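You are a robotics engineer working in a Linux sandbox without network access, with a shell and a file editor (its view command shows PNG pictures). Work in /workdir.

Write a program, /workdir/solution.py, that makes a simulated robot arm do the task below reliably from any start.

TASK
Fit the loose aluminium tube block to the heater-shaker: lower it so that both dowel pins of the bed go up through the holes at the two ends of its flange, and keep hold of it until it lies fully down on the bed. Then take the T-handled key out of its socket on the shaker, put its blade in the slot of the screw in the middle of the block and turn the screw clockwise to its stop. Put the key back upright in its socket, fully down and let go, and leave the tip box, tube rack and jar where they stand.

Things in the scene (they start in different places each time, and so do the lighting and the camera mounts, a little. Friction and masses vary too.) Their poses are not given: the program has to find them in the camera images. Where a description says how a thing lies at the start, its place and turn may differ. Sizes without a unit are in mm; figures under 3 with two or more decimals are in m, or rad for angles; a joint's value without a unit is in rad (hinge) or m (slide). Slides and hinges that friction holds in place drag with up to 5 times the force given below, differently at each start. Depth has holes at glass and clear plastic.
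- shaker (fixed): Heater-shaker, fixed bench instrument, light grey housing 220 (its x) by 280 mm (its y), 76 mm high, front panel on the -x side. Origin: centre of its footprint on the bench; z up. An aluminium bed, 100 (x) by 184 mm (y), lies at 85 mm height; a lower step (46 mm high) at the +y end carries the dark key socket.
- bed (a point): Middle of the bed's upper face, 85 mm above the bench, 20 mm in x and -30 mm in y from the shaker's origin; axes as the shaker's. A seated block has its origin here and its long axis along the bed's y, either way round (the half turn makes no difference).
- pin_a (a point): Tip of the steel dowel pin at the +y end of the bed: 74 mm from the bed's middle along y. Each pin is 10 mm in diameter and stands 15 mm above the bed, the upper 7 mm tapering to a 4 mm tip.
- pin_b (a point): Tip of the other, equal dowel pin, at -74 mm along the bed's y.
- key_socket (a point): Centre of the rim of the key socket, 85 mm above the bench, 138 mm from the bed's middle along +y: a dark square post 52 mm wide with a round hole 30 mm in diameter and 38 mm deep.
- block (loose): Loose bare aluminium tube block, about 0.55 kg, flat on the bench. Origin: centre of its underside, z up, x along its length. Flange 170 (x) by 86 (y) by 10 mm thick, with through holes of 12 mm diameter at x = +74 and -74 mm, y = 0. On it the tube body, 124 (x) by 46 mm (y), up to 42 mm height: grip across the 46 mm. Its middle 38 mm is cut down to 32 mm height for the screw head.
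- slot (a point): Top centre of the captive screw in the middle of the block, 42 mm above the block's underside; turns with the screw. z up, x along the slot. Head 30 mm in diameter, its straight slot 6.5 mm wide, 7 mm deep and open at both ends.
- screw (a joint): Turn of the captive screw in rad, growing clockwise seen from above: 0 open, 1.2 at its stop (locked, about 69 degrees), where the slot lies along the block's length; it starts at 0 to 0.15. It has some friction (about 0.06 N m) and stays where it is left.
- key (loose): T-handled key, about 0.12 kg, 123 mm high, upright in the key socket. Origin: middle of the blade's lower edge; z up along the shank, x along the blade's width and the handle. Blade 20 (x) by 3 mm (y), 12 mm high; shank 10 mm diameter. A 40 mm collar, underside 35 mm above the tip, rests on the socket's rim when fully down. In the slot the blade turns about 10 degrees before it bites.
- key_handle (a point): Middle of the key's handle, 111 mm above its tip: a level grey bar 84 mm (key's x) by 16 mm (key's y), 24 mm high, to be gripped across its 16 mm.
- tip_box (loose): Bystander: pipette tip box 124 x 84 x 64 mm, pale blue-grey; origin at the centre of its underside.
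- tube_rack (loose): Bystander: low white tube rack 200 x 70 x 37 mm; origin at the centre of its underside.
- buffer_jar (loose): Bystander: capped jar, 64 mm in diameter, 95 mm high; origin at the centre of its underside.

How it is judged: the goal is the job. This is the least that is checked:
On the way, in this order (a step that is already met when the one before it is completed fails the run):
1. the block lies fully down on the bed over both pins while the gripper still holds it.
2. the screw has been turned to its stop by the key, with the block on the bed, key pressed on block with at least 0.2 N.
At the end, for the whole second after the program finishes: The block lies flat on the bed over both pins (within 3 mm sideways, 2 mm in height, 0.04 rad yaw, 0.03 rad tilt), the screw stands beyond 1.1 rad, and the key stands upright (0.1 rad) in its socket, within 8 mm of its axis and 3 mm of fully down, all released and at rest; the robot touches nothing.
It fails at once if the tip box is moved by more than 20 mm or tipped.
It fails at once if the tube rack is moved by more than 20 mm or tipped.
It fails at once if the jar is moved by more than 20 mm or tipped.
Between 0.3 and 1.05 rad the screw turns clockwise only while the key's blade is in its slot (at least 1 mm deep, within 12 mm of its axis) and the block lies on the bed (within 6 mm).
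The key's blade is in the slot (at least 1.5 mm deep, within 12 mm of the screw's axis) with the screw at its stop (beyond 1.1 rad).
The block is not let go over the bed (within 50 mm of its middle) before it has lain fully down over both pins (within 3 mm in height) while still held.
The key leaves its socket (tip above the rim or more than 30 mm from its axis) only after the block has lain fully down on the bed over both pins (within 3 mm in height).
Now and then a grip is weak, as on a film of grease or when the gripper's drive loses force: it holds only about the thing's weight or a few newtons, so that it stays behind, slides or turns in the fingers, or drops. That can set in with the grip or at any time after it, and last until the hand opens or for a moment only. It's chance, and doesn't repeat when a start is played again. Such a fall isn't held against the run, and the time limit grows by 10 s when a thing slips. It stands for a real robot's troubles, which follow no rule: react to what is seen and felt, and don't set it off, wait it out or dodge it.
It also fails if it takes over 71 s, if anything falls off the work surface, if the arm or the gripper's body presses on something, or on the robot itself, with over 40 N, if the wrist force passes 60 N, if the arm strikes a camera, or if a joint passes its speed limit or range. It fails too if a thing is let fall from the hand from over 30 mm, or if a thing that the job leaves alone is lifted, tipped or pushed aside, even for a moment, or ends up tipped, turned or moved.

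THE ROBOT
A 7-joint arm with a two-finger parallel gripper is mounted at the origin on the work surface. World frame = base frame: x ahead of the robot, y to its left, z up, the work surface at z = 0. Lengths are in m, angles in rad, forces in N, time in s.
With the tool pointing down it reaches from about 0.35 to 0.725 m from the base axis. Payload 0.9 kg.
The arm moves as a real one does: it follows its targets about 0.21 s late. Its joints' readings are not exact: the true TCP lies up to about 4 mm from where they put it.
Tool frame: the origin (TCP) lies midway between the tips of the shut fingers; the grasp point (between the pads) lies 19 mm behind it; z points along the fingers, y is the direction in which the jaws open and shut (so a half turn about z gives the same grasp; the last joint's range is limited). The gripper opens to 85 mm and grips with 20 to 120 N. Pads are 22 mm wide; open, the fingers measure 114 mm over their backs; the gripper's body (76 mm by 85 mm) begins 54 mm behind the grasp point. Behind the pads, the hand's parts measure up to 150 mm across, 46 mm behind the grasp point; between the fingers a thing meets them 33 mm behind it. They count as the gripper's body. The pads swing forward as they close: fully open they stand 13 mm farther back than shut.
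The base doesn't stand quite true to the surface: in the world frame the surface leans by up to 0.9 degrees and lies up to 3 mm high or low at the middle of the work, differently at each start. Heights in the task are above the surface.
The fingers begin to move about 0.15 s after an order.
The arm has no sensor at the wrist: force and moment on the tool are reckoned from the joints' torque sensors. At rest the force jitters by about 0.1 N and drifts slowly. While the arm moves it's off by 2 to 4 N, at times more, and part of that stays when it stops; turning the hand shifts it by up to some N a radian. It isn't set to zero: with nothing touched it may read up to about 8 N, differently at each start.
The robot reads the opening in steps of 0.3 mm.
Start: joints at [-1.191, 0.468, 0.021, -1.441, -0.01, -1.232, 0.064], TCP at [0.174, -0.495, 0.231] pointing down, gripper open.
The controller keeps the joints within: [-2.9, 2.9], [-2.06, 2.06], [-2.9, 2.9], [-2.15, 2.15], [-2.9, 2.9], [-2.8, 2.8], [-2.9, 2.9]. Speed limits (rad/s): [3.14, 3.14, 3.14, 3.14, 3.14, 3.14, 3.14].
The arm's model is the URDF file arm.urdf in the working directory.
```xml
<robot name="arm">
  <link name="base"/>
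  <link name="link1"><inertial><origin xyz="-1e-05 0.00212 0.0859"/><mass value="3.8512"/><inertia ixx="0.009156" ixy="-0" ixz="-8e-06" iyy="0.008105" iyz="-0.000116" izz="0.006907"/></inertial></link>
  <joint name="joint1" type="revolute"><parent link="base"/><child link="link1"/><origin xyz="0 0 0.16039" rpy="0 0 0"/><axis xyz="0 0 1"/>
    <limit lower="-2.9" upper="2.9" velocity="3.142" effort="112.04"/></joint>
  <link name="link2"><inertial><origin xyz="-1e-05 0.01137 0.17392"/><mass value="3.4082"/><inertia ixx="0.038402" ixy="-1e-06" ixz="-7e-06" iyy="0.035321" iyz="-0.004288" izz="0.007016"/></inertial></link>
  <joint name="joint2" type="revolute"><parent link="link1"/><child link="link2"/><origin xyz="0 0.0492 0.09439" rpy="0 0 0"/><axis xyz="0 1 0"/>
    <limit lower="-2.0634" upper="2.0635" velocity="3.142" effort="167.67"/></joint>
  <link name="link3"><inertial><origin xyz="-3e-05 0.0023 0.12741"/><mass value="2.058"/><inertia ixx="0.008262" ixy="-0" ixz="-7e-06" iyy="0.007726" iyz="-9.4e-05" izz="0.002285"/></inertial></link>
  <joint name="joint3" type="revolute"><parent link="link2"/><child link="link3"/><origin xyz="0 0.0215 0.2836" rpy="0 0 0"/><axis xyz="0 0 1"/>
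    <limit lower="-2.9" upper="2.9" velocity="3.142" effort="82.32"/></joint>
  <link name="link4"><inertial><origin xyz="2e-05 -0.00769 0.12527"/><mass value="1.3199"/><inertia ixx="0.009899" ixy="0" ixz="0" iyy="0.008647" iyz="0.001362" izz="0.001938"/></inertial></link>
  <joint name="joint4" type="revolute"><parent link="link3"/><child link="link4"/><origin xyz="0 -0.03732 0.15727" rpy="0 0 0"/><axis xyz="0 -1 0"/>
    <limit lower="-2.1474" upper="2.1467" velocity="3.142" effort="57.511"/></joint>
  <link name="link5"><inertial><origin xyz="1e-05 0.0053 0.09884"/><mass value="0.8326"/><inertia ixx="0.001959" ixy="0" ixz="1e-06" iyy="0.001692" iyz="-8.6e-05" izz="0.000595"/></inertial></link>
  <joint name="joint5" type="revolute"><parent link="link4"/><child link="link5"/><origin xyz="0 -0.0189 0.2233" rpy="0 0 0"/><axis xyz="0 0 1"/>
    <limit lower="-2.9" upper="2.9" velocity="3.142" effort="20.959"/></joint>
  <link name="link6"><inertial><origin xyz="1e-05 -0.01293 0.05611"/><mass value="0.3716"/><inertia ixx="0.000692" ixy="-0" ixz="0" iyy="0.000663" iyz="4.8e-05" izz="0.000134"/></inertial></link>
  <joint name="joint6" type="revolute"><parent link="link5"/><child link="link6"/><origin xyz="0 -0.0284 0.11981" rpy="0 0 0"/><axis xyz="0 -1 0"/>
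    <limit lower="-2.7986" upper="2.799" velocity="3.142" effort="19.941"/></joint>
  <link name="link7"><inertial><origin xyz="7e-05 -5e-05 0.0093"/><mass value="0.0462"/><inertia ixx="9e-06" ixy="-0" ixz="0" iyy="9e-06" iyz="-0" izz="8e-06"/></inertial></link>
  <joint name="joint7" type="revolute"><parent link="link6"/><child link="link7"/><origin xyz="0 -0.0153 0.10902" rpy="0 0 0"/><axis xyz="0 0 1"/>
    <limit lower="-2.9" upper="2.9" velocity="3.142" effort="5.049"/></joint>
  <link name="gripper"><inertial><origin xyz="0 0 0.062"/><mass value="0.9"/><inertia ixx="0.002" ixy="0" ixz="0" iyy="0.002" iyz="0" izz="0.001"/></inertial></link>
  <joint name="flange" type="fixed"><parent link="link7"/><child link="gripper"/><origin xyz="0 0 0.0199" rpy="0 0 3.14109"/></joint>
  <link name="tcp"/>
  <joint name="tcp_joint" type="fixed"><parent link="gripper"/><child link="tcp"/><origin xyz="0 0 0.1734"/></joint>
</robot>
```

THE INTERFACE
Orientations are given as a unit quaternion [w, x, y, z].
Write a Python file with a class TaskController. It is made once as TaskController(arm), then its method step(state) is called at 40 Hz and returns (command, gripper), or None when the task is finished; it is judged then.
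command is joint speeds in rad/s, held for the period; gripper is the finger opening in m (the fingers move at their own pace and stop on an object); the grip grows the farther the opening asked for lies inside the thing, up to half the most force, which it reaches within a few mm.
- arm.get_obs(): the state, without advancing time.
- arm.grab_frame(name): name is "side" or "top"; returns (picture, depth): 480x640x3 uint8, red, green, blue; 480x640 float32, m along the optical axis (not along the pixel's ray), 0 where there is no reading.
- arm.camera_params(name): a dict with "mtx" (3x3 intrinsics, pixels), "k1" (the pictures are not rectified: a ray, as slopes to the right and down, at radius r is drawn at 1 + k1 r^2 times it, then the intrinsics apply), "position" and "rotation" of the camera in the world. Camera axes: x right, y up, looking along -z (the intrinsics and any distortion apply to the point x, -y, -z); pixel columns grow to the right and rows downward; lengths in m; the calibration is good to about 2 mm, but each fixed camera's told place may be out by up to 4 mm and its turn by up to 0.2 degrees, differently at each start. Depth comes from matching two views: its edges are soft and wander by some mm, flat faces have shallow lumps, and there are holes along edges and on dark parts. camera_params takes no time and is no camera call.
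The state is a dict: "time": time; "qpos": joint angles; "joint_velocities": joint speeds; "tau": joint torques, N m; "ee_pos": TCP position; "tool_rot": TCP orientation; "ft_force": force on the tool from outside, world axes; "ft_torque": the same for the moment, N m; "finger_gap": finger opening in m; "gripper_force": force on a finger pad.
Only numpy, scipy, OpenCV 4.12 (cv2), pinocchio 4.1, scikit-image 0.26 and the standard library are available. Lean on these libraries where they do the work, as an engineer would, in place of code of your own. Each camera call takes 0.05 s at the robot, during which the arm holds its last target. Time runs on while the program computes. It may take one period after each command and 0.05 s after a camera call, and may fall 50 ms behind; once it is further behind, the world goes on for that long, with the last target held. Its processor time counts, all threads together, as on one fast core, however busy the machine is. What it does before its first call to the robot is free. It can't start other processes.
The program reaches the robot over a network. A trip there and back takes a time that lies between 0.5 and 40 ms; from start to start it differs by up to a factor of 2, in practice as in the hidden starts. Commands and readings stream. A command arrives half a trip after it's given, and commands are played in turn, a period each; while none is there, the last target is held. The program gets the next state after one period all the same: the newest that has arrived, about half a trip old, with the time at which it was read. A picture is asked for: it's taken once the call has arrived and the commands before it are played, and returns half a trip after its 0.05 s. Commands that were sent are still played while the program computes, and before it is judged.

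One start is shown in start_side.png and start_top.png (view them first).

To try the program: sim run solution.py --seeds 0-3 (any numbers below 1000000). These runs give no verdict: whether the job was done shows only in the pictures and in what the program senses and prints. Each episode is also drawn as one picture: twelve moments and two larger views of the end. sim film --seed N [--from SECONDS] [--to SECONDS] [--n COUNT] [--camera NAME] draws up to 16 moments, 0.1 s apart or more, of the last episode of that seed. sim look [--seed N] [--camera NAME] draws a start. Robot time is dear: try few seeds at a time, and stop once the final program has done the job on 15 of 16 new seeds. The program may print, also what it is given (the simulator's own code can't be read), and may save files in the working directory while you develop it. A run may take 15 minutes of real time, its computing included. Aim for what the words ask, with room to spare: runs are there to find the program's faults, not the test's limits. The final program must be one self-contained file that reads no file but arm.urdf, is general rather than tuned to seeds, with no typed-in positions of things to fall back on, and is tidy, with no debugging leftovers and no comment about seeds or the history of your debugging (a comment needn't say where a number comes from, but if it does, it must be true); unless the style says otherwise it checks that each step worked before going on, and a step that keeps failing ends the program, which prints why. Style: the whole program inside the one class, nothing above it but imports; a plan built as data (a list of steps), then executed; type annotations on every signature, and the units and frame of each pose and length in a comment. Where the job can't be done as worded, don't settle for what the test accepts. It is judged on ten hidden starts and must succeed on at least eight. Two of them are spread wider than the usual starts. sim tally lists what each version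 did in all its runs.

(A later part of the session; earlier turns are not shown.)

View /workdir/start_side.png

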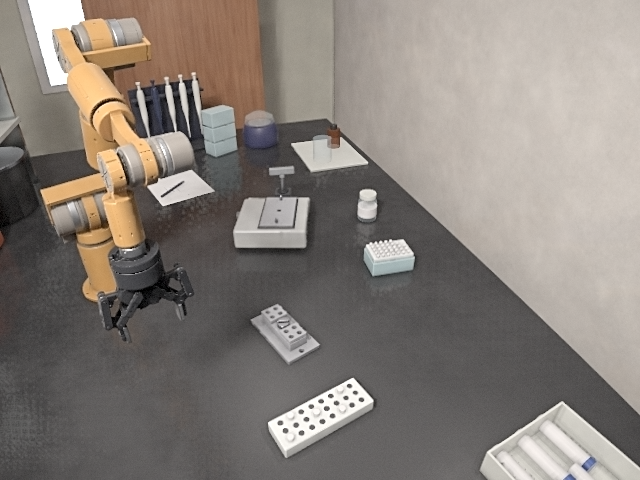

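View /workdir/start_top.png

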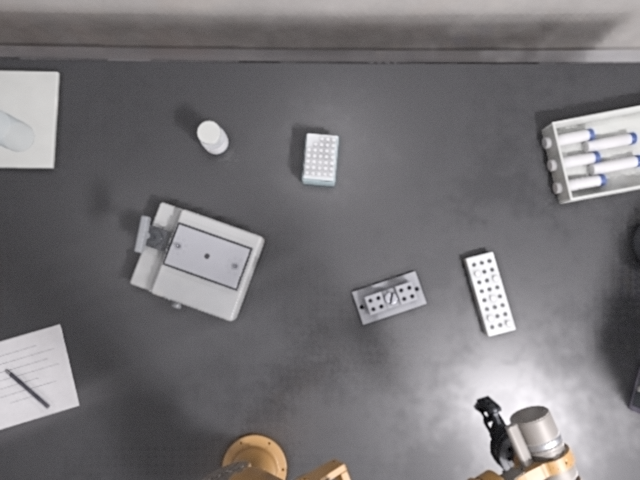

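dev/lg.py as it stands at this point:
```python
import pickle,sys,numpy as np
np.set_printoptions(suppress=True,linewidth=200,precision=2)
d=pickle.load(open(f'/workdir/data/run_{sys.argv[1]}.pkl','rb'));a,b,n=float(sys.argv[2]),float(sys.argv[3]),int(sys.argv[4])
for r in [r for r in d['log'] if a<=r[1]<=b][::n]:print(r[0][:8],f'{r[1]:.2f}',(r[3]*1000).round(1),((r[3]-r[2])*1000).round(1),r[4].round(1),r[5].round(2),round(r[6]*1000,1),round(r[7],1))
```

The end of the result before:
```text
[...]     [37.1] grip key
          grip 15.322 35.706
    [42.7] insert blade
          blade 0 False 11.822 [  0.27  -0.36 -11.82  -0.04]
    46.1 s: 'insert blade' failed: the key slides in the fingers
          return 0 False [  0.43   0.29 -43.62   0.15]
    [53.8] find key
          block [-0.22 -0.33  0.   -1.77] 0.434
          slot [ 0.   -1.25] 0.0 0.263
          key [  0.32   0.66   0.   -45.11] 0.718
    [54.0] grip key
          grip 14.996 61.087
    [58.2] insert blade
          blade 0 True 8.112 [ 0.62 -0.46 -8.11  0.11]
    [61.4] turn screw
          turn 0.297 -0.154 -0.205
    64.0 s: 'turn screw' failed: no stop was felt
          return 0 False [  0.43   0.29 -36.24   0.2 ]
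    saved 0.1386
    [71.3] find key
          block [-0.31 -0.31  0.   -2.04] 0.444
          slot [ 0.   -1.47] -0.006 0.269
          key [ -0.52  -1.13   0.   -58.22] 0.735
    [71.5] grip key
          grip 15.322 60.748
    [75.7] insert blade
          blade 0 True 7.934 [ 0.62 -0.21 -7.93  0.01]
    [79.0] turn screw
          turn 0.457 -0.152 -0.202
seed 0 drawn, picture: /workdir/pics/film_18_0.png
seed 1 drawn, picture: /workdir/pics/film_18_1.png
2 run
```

```bash
cd /workdir; python dev/lg.py 0.1599 23.5 29 4; echo; python dev/lg.py 0.1599 39.5 45 6;  echo; python dev/lg.py 0.1386 40.5 46.5 6
```

View /workdir/pics/film_18_1.png

```text
insert b 23.52 [ 565.   118.   224.6 -817.8] [ 0.4  0.2  4.  -0.4] [-0.2  3.3 -4.8] [0.47 0.17 0.13] 15.0 60.4
insert b 23.62 [ 565.   118.   223.8 -817.8] [ 0.4  0.1  4.4 -0.4] [-0.2  1.6 -6.2] [0.16 0.23 0.07] 15.0 60.4
insert b 23.72 [ 565.   118.   223.  -817.9] [ 0.4  0.1  4.9 -0.5] [-0.7  1.2 -5.1] [0.11 0.26 0.06] 15.0 60.4
insert b 23.82 [ 565.   118.   222.3 -817.9] [ 0.4  0.1  5.3 -0.5] [-0.2  1.7 -5.8] [0.19 0.21 0.08] 15.0 60.4
insert b 23.92 [ 565.   118.   221.  -817.9] [ 0.4  0.1  5.2 -0.5] [-0.3  2.6 -6.5] [0.34 0.26 0.12] 15.0 60.4
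insert b 24.02 [ 565.   117.9  219.1 -818. ] [ 0.4  0.1  4.5 -0.6] [ 0.3  2.4 -7.5] [0.26 0.18 0.09] 15.0 60.4
insert b 24.12 [ 565.   117.9  217.4 -818. ] [ 0.4  0.   4.  -0.5] [ 1.1  2.5 -6.6] [0.3  0.03 0.08] 15.0 60.4
insert b 24.22 [ 565.   117.9  215.9 -817.8] [ 0.4  0.   3.8 -0.4] [ 1.7  2.1 -5.9] [ 0.26 -0.1   0.05] 15.0 60.4
insert b 24.32 [ 565.   117.9  214.6 -817.7] [ 0.4  0.   3.7 -0.3] [ 0.8  1.3 -5.4] [0.11 0.02 0.03] 15.0 60.4
insert b 24.42 [ 565.   117.8  213.4 -817.7] [ 0.4 -0.   3.6 -0.2] [ 0.4  0.9 -2.4] [0.08 0.03 0.02] 15.0 60.5
insert b 24.52 [ 565.2  117.9  213.2 -817.6] [ 0.6  0.   1.7 -0.2] [-1.9  1.2  4.1] [0.1  0.68 0.07] 15.0 61.6
insert b 24.62 [ 565.3  117.9  213.1 -817.6] [ 0.7  0.   1.6 -0.2] [-2.4  1.9  6.9] [0.2  0.85 0.11] 15.0 62.0
turn scr 24.72 [ 565.3  117.9  213.1 -817.6] [ 0.7  0.   1.6 19.8] [-2.6  1.8  7. ] [0.2  0.87 0.11] 15.0 62.0
turn scr 24.82 [ 565.3  117.9  213.1 -818.9] [ 0.7  0.   1.6 98.5] [-2.4  1.6  6.6] [0.16 0.84 0.09] 15.0 62.0
turn scr 24.92 [ 565.3  117.9  213.1 -848. ] [  0.7   0.    1.6 149.4] [-1.5  2.1  5.6] [0.28 0.51 0.11] 15.0 61.9
turn scr 25.02 [ 565.5  117.9  213.1 -902.3] [  0.9   0.1   1.6 175.1] [1.1 1.2 4.7] [0.15 0.06 0.04] 15.0 61.9
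turn scr 25.12 [ 565.6  117.9  213.1 -970.6] [  1.    0.1   1.6 186.9] [1.2 3.3 4.6] [0.52 0.02 0.14] 15.0 61.9
turn scr 25.22 [  565.8   118.    213.1 -1045.3] [  1.2   0.2   1.6 192.1] [0.4 3.6 4.7] [0.67 0.1  0.2 ] 15.0 61.9
turn scr 25.32 [  565.9   118.1   213.2 -1121.6] [  1.3   0.2   1.7 195.8] [1.1 4.8 5.6] [ 0.87 -0.12  0.49] 15.0 62.8
turn scr 25.42 [  565.9   118.1   213.2 -1200.7] [  1.3   0.2   1.7 196.7] [4.  3.5 5.9] [ 0.63 -0.66  0.4 ] 15.0 62.9
turn scr 25.52 [  565.9   118.1   213.1 -1280.3] [  1.3   0.2   1.7 197.1] [1.1 2.8 6. ] [ 0.57 -0.11  0.4 ] 15.0 62.9
turn scr 25.62 [  565.9   118.1   213.2 -1360.2] [  1.3   0.2   1.7 197.2] [3.5 3.2 5.4] [ 0.64 -0.53  0.42] 15.0 62.9
turn scr 25.72 [  565.9   118.1   213.2 -1440.1] [  1.3   0.2   1.7 197.3] [1.8 3.3 7.6] [ 0.64 -0.41  0.43] 15.0 62.8
turn scr 25.82 [  565.9   118.1   213.1 -1520.1] [  1.3   0.2   1.6 197.3] [2.8 2.7 5. ] [ 0.59 -0.4   0.42] 15.0 62.9
turn scr 25.92 [  565.9   118.1   213.2 -1600.1] [  1.4   0.2   1.7 197.3] [4.6 3.1 4.9] [ 0.64 -0.73  0.45] 15.0 62.9
turn scr 26.02 [  565.9   118.1   213.1 -1680.1] [  1.4   0.2   1.6 193.6] [4.1 3.9 6.5] [ 0.77 -0.74  0.5 ] 15.0 62.8
turn scr 26.12 [  566.    118.1   213.1 -1759.4] [  1.4   0.2   1.6 171.9] [4.4 1.2 4.9] [ 0.37 -0.68  0.4 ] 15.0 62.8
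turn scr 26.22 [  566.    118.1   213.2 -1832.3] [  1.4   0.2   1.7 141.1] [3.3 1.2 2.7] [ 0.39 -0.45  0.38] 15.0 62.8
turn scr 26.32 [  566.    118.1   213.2 -1893.6] [  1.4   0.2   1.7 110.6] [3.4 1.  4.3] [ 0.33 -0.55  0.37] 15.0 62.8
turn scr 26.42 [  566.    118.1   213.2 -1942.2] [ 1.4  0.2  1.7 84.7] [2.9 0.3 4.9] [ 0.22 -0.48  0.33] 15.0 62.8
turn scr 26.52 [  566.    118.1   213.1 -1979.3] [ 1.4  0.2  1.7 67.5] [4.4 1.2 5.2] [ 0.33 -0.77  0.4 ] 15.0 62.8
turn scr 26.62 [  566.    118.1   213.2 -2008. ] [ 1.4  0.2  1.7 58.8] [ 4.  -0.1  2.8] [ 0.19 -0.63  0.35] 15.0 62.8
turn scr 26.72 [  566.    118.1   213.2 -2032. ] [ 1.4  0.2  1.7 54.9] [4.4 0.6 3.6] [ 0.3  -0.73  0.39] 15.0 62.8
turn scr 26.82 [  566.    118.1   213.2 -2053.7] [ 1.4  0.2  1.7 53.1] [ 5.5 -0.5  4.9] [ 0.08 -0.98  0.4 ] 15.0 62.8
turn scr 26.92 [  566.    118.    213.2 -2074.4] [ 1.4  0.2  1.7 52.4] [ 4.7 -0.3  3.8] [ 0.14 -0.79  0.37] 15.0 62.8
turn scr 27.02 [  566.    118.1   213.1 -2094.7] [ 1.4  0.2  1.7 52.1] [5.4 1.2 4.4] [ 0.41 -0.91  0.46] 15.0 62.8
turn scr 27.12 [  566.    118.1   213.1 -2114.9] [ 1.4  0.2  1.6 52. ] [5.8 1.  3.3] [ 0.37 -0.94  0.45] 15.0 62.8
turn scr 27.22 [  566.    118.1   213.1 -2134.9] [ 1.4  0.2  1.7 51.9] [5.6 2.5 4. ] [ 0.64 -0.93  0.51] 15.0 62.8
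turn scr 27.32 [  566.    118.1   213.1 -2154.9] [ 1.4  0.2  1.7 51.9] [6.5 1.  2.7] [ 0.41 -1.06  0.49] 15.0 62.8
turn scr 27.42 [  566.    118.    213.2 -2174.9] [ 1.4  0.2  1.7 51.9] [6.9 1.2 5. ] [ 0.38 -1.21  0.52] 15.0 62.8
turn scr 27.52 [  566.    118.    213.1 -2194.8] [ 1.4  0.2  1.7 52.1] [5.8 1.3 5.4] [ 0.35 -1.02  0.51] 15.0 62.9
turn scr 27.62 [  566.    118.    213.2 -2214.3] [ 1.4  0.2  1.7 52.6] [4.5 1.7 4.6] [ 0.45 -0.79  0.57] 15.0 63.4
turn scr 27.72 [  566.    118.    213.2 -2233.8] [ 1.4  0.2  1.7 53. ] [5.1 0.3 4. ] [ 0.21 -0.89  0.64] 15.0 63.9
turn scr 27.82 [  566.    118.    213.2 -2253.2] [ 1.4  0.2  1.7 17.2] [ 3.9 -0.6  4.2] [ 0.04 -0.67  0.66] 15.0 64.7
turn scr 27.92 [  566.    118.    213.2 -2265.3] [  1.4   0.2   1.7 -73. ] [4.1 0.4 4.7] [ 0.17 -0.73  0.71] 15.0 65.0
turn scr 28.02 [  566.    118.    213.2 -2249.4] [   1.4    0.2    1.7 -160.6] [4.6 0.4 4.7] [ 0.14 -0.8   0.57] 15.0 63.6
turn scr 28.12 [  566.    118.    213.1 -2195.3] [   1.4    0.2    1.6 -201.5] [4.4 0.8 5.2] [ 0.21 -0.77  0.32] 15.0 62.3
turn scr 28.22 [  566.    118.    213.1 -2117.2] [   1.4    0.2    1.6 -176. ] [3.4 0.3 4.2] [ 0.19 -0.53  0.1 ] 15.0 61.9
turn scr 28.32 [  566.    118.    213.1 -2039.4] [   1.4    0.2    1.6 -100.8] [4.2 1.1 5.4] [ 0.32 -0.61  0.15] 15.0 61.8
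turn scr 28.42 [  566.    118.    213.1 -1987.1] [  1.4   0.2   1.6 -48.5] [4.2 1.5 5. ] [ 0.41 -0.58  0.18] 15.0 61.8
turn scr 28.52 [  566.    118.    213.1 -1960.3] [  1.4   0.2   1.6 -21.7] [4.7 0.5 4.7] [ 0.26 -0.63  0.15] 15.0 61.8
turn scr 28.62 [  566.    118.    213.1 -1948.1] [ 1.4  0.2  1.6 -9.5] [5.1 1.3 4.4] [ 0.37 -0.68  0.18] 15.0 61.8
turn scr 28.72 [  566.    118.    213.1 -1942.7] [ 1.4  0.2  1.2 -4.1] [5.8 2.3 4.5] [ 0.54 -0.8   0.24] 15.0 61.8
turn scr 28.82 [  566.    118.    213.1 -1940.5] [ 1.4  0.2 -6.1 -1.9] [5.  2.9 4.4] [ 0.66 -0.65  0.25] 15.0 61.8
turn scr 28.92 [  565.8   118.    213.3 -1939.5] [  1.2   0.2 -16.4  -0.9] [ 6.5  2.6 -1.4] [ 0.58 -1.06  0.24] 15.0 61.0

grip key 39.51 [ 611.   248.1  172.4 1227.9] [ 0.5 -0.2 16.9 -0. ] [-3.1 -1.7 -4.2] [-0.41  0.34  0.15] 45.0 0.0
grip key 39.66 [ 611.   248.1  162.2 1227.7] [ 0.5 -0.2 17.2 -0.3] [-3.5 -2.1 -2.6] [-0.43  0.49  0.19] 45.0 0.0
grip key 39.81 [ 611.   248.1  151.9 1227.5] [ 0.5 -0.2  9.9 -0.4] [-2.3 -2.8 -4. ] [-0.54  0.2   0.17] 45.0 0.0
grip key 39.96 [ 610.8  247.9  145.1 1227.4] [ 0.3 -0.4  3.1 -0.6] [-1.9 -2.4 -5. ] [-0.56  0.12  0.15] 45.0 0.0
grip key 40.11 [ 611.1  248.   143.5 1227.4] [ 0.6 -0.3  1.5 -0.6] [-2.1 -3.3 -6. ] [-0.75  0.11  0.2 ] 45.0 0.0
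grip key 40.26 [ 611.1  248.   143.1 1227.4] [ 0.6 -0.2  1.1 -0.6] [-1.7 -3.5 -5.5] [-0.76  0.07  0.19] 37.8 0.0
grip key 40.41 [ 611.2  248.   142.9 1227.3] [ 0.7 -0.3  0.9 -0.7] [-3.9 -2.6 -1.3] [-0.78 -0.18  0.14] 15.6 19.8
grip key 40.56 [ 611.3  248.   143.  1227.3] [ 0.8 -0.3  1.  -0.7] [-2.4 -2.   0.9] [-0.48  0.19  0.14] 15.0 62.0
grip key 40.71 [ 611.3  248.   143.  1227.3] [ 0.8 -0.2  1.  -0.7] [-2.4 -1.7  1.1] [-0.45  0.17  0.12] 15.0 62.0
grip key 40.86 [ 611.3  248.   143.  1227.3] [  0.8  -0.2 -12.5  -0.7] [-2.5 -1.6  1.1] [-0.44  0.18  0.13] 15.0 62.0
grip key 41.01 [ 609.   247.2  145.  1227.3] [ -1.6  -1.1 -40.7  -0.6] [-2.5 -3.4 -7.3] [-0.71  0.19  0.19] 15.0 60.8
grip key 41.16 [ 609.6  247.8  166.3 1227.8] [ -0.9  -0.5 -50.9  -0.1] [-0.8 -3.5 -7.5] [-0.73 -0.12  0.16] 15.0 60.8
grip key 41.31 [ 610.4  248.5  195.6 1228.6] [ -0.1   0.2 -38.9   0.6] [-0.9 -5.1 -5.3] [-1.01 -0.    0.25] 15.0 60.8
insert b 41.46 [ 610.8  248.9  219.3 1229.2] [  0.4   1.  -15.7   1.2] [-1.  -3.4 -5.8] [-0.69  0.    0.17] 15.0 60.9
insert b 41.61 [ 610.3  248.8  229.6 1229.5] [ 4.8 14.8 -5.2  0.6] [-0.9 -2.5 -6.3] [-0.57 -0.04  0.13] 15.0 60.9
insert b 41.76 [ 607.9  242.1  234.3 1231.1] [12.2 36.3 -0.1  0.4] [-1.2 -2.1 -5.7] [-0.58  0.04  0.16] 15.0 60.9
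insert b 41.91 [ 601.2  221.7  234.9 1232.2] [17.4 49.7  1.1 -0.9] [-1.3 -2.8 -5.2] [-0.59  0.06  0.17] 15.0 60.9
insert b 42.06 [ 591.4  192.1  235.1 1233.5] [18.4 51.3  1.8 -1.6] [-0.9 -3.6 -7.5] [-0.81 -0.04  0.2 ] 15.0 60.9
insert b 42.21 [ 580.6  160.6  235.  1234.6] [14.5 39.4  2.  -1.8] [-1.6 -3.3 -5. ] [-0.68  0.17  0.19] 15.0 60.9
insert b 42.36 [ 571.6  135.4  234.9 1234.9] [ 6.5 17.   4.6 -1.7] [-2.6 -3.9 -5.3] [-0.7   0.29  0.2 ] 15.0 60.9
insert b 42.51 [ 567.5  123.5  233.2 1235.6] [ 2.5  5.1  7.3 -1.1] [-2.1 -3.5 -4.6] [-0.65  0.21  0.18] 15.0 60.9
insert b 42.66 [ 565.8  120.1  228.5 1236.8] [0.8 1.8 2.5 0.2] [-0.8 -2.7 -6.9] [-0.62 -0.09  0.13] 15.0 60.9
insert b 42.81 [ 565.5  119.2  227.  1237.2] [0.4 0.9 1.  0.5] [-0.7 -1.7 -5.9] [-0.43 -0.05  0.1 ] 15.0 60.9
insert b 42.96 [ 565.4  118.9  226.7 1237. ] [0.8 1.  1.1 0.4] [-0.9 -2.6 -5.6] [-0.57 -0.02  0.13] 15.0 60.9
insert b 43.11 [ 565.3  118.4  226.5 1236.8] [0.6 0.6 2.6 0.2] [-1.2 -3.  -5.1] [-0.63  0.04  0.16] 15.0 60.9
insert b 43.26 [ 565.1  118.1  225.5 1236.6] [ 0.4  0.2  3.4 -0. ] [-0.9 -2.  -5.1] [-0.46  0.    0.11] 15.0 60.9
insert b 43.41 [ 565.   118.   224.4 1236.5] [ 0.4  0.1  4.1 -0.1] [-1.7 -1.7 -6. ] [-0.44  0.09  0.12] 15.6 16.0
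insert b 43.56 [ 565.   118.   223.2 1236.6] [0.4 0.1 4.7 0. ] [-2.6 -2.  -5.8] [-0.48  0.27  0.16] 14.7 64.4
insert b 43.71 [ 565.1  118.   222.1 1236.6] [ 0.4  0.1  5.4 -0. ] [-3.  -2.3 -5.3] [-0.51  0.36  0.18] 14.7 64.4
insert b 43.86 [ 565.1  117.9  219.6 1236.5] [ 0.4  0.1  4.7 -0.1] [-2.7 -2.5 -6.1] [-0.56  0.25  0.18] 14.7 64.4
insert b 44.01 [ 565.   117.9  217.1 1236.5] [ 0.4  0.   4.  -0.1] [-1.5 -4.8 -0.8] [-0.91  0.15  0.23] 14.7 65.4
insert b 44.16 [ 565.3  117.9  216.9 1236.5] [ 0.6  0.1  1.7 -0.2] [-3.4 -5.3  3.4] [-1.02  0.65  0.25] 14.7 66.0
turn scr 44.31 [ 565.3  117.9  216.9 1236.5] [ 0.6  0.1  1.7 37.9] [-3.3 -5.2  3.5] [-1.01  0.65  0.26] 14.7 66.0
turn scr 44.46 [ 565.3  117.9  216.9 1218.7] [ 0.7  0.1  1.7 74.2] [-2.2 -4.4  2.1] [-0.94  0.29  0.22] 14.7 65.9
turn scr 44.61 [ 565.4  118.   217.  1175.7] [ 0.7  0.1  1.7 65.4] [-3.2 -4.4  5. ] [-0.82  0.53  0.26] 14.7 65.9
turn scr 44.76 [ 565.4  118.   217.  1135.7] [ 0.8  0.1  1.7 55.5] [-3.6 -3.6  1.8] [-0.79  0.44  0.25] 14.7 65.9
turn scr 44.91 [ 565.6  118.   217.  1102.1] [ 0.9  0.1  1.7 51.9] [-1.1 -3.3  2.3] [-0.78  0.02  0.17] 14.7 65.9

grip key 40.50 [ 528.3  320.   187.2 1850.6] [ 0.5  0.3 12.5  0. ] [-3.1  1.8  0.1] [0.04 0.07 0.26] 45.0 0.0
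grip key 40.65 [ 528.3  319.9  180.9 1850.6] [ 0.5  0.3 16.6 -0. ] [-0.9  2.1  1.5] [0.19 0.02 0.07] 45.0 0.0
grip key 40.80 [ 528.2  319.7  171.2 1850.5] [ 0.4  0.1 17.5 -0.1] [-1.6  2.7 -1.2] [-0.03  0.03  0.13] 45.0 0.0
grip key 40.95 [ 528.2  319.6  161.  1850.4] [ 0.5  0.  17.8 -0.2] [-1.6  0.1  1. ] [0.09 0.03 0.13] 45.0 0.0
grip key 41.10 [ 528.3  319.5  150.8 1850.3] [ 0.5 -0.1  8.8 -0.3] [-2.5  1.6 -0.2] [0.04 0.05 0.2 ] 45.0 0.0
grip key 41.25 [ 528.2  319.4  144.8 1850.2] [ 0.4 -0.3  2.8 -0.4] [-2.5  1.9  0.1] [0.07 0.06 0.21] 45.0 0.0
grip key 41.40 [ 528.4  319.5  143.4 1850.2] [ 0.6 -0.1  1.4 -0.4] [-3.5  2.   0.4] [0.1  0.08 0.29] 45.0 0.0
grip key 41.55 [ 528.4  319.5  143.  1850.2] [ 0.7 -0.1  1.  -0.4] [-3.7  2.7  0.6] [0.13 0.09 0.31] 35.5 0.0
grip key 41.70 [ 528.4  319.5  142.9 1850.2] [ 0.7 -0.1  0.9 -0.4] [-4.6  1.8  2.5] [0.09 0.11 0.38] 15.0 60.8
grip key 41.85 [ 528.4  319.5  142.9 1850.2] [ 0.6 -0.1  0.9 -0.4] [-5.   1.6  3.4] [0.02 0.31 0.35] 15.0 61.1
grip key 42.00 [ 528.4  319.5  142.8 1850.2] [ 0.6 -0.1  0.4 -0.4] [-4.3  2.   1.2] [0.08 0.17 0.33] 15.3 35.7
grip key 42.15 [ 528.4  319.5  142.8 1850.2] [  0.6  -0.1 -17.   -0.4] [-4.3  1.9  1.1] [0.09 0.17 0.33] 15.3 34.3
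grip key 42.30 [ 526.1  318.1  146.3 1850.3] [ -1.7  -1.6 -45.   -0.3] [-2.5  2.1 -2.7] [0.04 0.07 0.19] 15.3 34.0
grip key 42.45 [ 527.2  319.1  169.9 1850.8] [ -0.6  -0.6 -51.6   0.2] [-1.7  1.8 -2.2] [-0.    0.02  0.15] 15.3 34.0
grip key 42.60 [ 527.7  319.8  199.1 1851.3] [ -0.    0.1 -35.9   0.7] [-3.2  1.1 -1.2] [0.01 0.06 0.27] 15.3 34.1
insert b 42.75 [ 528.   320.2  221.4 1851.8] [ -0.2   1.9 -13.6   0.9] [-3.8  0.4 -2.4] [-0.15  0.09  0.32] 15.3 34.1
insert b 42.90 [ 527.6  320.   230.5 1852.3] [-6.  18.9 -4.2 -2.4] [-4.3  1.7 -2.4] [-0.03  0.11  0.34] 15.3 34.1
insert b 43.05 [ 531.   312.2  234.7 1856.5] [-12.2  41.4   0.4  -4.9] [-2.6  2.5 -1.4] [0.09 0.05 0.22] 15.3 34.1
insert b 43.20 [ 538.   289.1  235.4 1859.6] [-16.2  52.9   1.6  -9.5] [-2.8  1.9 -3.5] [-0.12  0.06  0.22] 15.3 34.1
insert b 43.35 [ 547.9  258.3  235.2 1864.7] [-15.8  52.3   1.8 -11.1] [-3.2  1.3 -1. ] [0.06 0.06 0.25] 15.3 34.1
insert b 43.50 [ 558.   226.5  234.8 1870.2] [-11.2  37.7   1.8  -9.4] [-0.8  0.6 -1.7] [-0.06 -0.    0.07] 15.3 34.1
insert b 43.65 [ 565.6  201.9  234.4 1874.1] [-3.9 14.4  5.6 -5.9] [-1.3 -0.  -1.4] [-0.07  0.    0.14] 15.3 34.1
insert b 43.80 [ 568.9  191.5  232.5 1877.3] [-0.7  4.   6.4 -2.7] [-0.2  1.1 -1.4] [-0.01 -0.02  0.03] 15.3 34.1
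insert b 43.95 [ 569.3  189.   229.5 1879.9] [-0.3  1.6  3.5 -0. ] [-3.1 -0.1 -1.1] [0.02 0.07 0.26] 15.3 34.1
insert b 44.10 [ 569.6  188.4  228.6 1880.6] [0.  1.  2.5 0.7] [-2.7  0.2 -0.5] [0.07 0.06 0.22] 15.3 34.1
insert b 44.25 [ 569.8  187.9  228.4 1880.5] [0.2 0.5 2.3 0.6] [-3.1  1.  -1.3] [0.03 0.06 0.25] 15.3 34.1
insert b 44.40 [ 569.9  187.7  227.8 1880.3] [0.6 0.7 3.  0.4] [-3.8  1.7 -1.1] [0.06 0.09 0.31] 15.3 34.1
insert b 44.55 [ 569.7  187.3  226.6 1880.1] [0.4 0.3 3.6 0.2] [-2.   0.1 -3.1] [-0.15  0.04  0.17] 15.3 34.1
insert b 44.70 [ 569.7  187.2  224.9 1880. ] [0.3 0.1 3.7 0.1] [-2.   0.8 -4.8] [-0.27  0.03  0.17] 15.3 34.1
insert b 44.85 [ 569.6  187.1  223.1 1880. ] [0.3 0.1 3.6 0.1] [-2.6 -0.3 -3. ] [-0.15  0.05  0.22] 15.3 34.1
insert b 45.00 [ 569.6  187.1  221.3 1880. ] [0.3 0.1 3.7 0. ] [-1.7 -0.  -2. ] [-0.05  0.03  0.15] 15.3 34.1
insert b 45.15 [ 569.7  187.1  219.5 1880. ] [0.3 0.1 3.6 0. ] [-3.2 -0.6 -1.8] [-0.06  0.07  0.27] 15.3 34.1
insert b 45.30 [ 569.7  187.1  217.7 1880. ] [0.3 0.1 3.6 0. ] [-2.3  0.9 -1. ] [0.05 0.05 0.19] 15.3 34.1
insert b 45.45 [ 569.7  187.1  215.9 1879.9] [0.3 0.  3.7 0. ] [-0.7  1.3 -1.7] [-0.    0.    0.05] 15.3 34.1
insert b 45.60 [ 569.7  187.1  214.1 1879.9] [0.3 0.  3.7 0. ] [-2.2  0.8 -2.1] [-0.04  0.03  0.19] 15.3 34.1
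insert b 45.75 [ 569.9  187.1  212.9 1879.9] [ 0.6  0.1  4.3 -0. ] [-3.1 -0.8  2.5] [-0.17  0.27  0.2 ] 15.3 34.8
insert b 45.90 [ 569.9  187.1  211.4 1879.9] [ 0.6  0.1  3.4 -0. ] [-4.5  0.3  2.4] [-0.13  0.29  0.32] 15.3 36.8
insert b 46.05 [ 569.9  187.1  209.7 1879.9] [ 0.6  0.1  1.6 -0. ] [-5.1  1.2  2.2] [-0.09  0.23  0.4 ] 15.6 35.7
insert b 46.20 [ 569.9  187.1  209.  1879.9] [ 0.5  0.  -4.4 -0.1] [-4.9  0.9  1.4] [-0.12  0.16  0.39] 15.6 34.3
insert b 46.35 [ 569.3  186.9  209.1 1879.9] [  0.   -0.1 -20.6  -0. ] [-2.6 -0.5 -1.9] [-0.05  0.02  0.26] 15.6 33.8
insert b 46.50 [ 568.6  186.7  216.9 1880. ] [ -0.7  -0.3 -18.1   0.1] [-3.2  0.3 -3.6] [-0.18  0.05  0.26] 15.6 33.6
```

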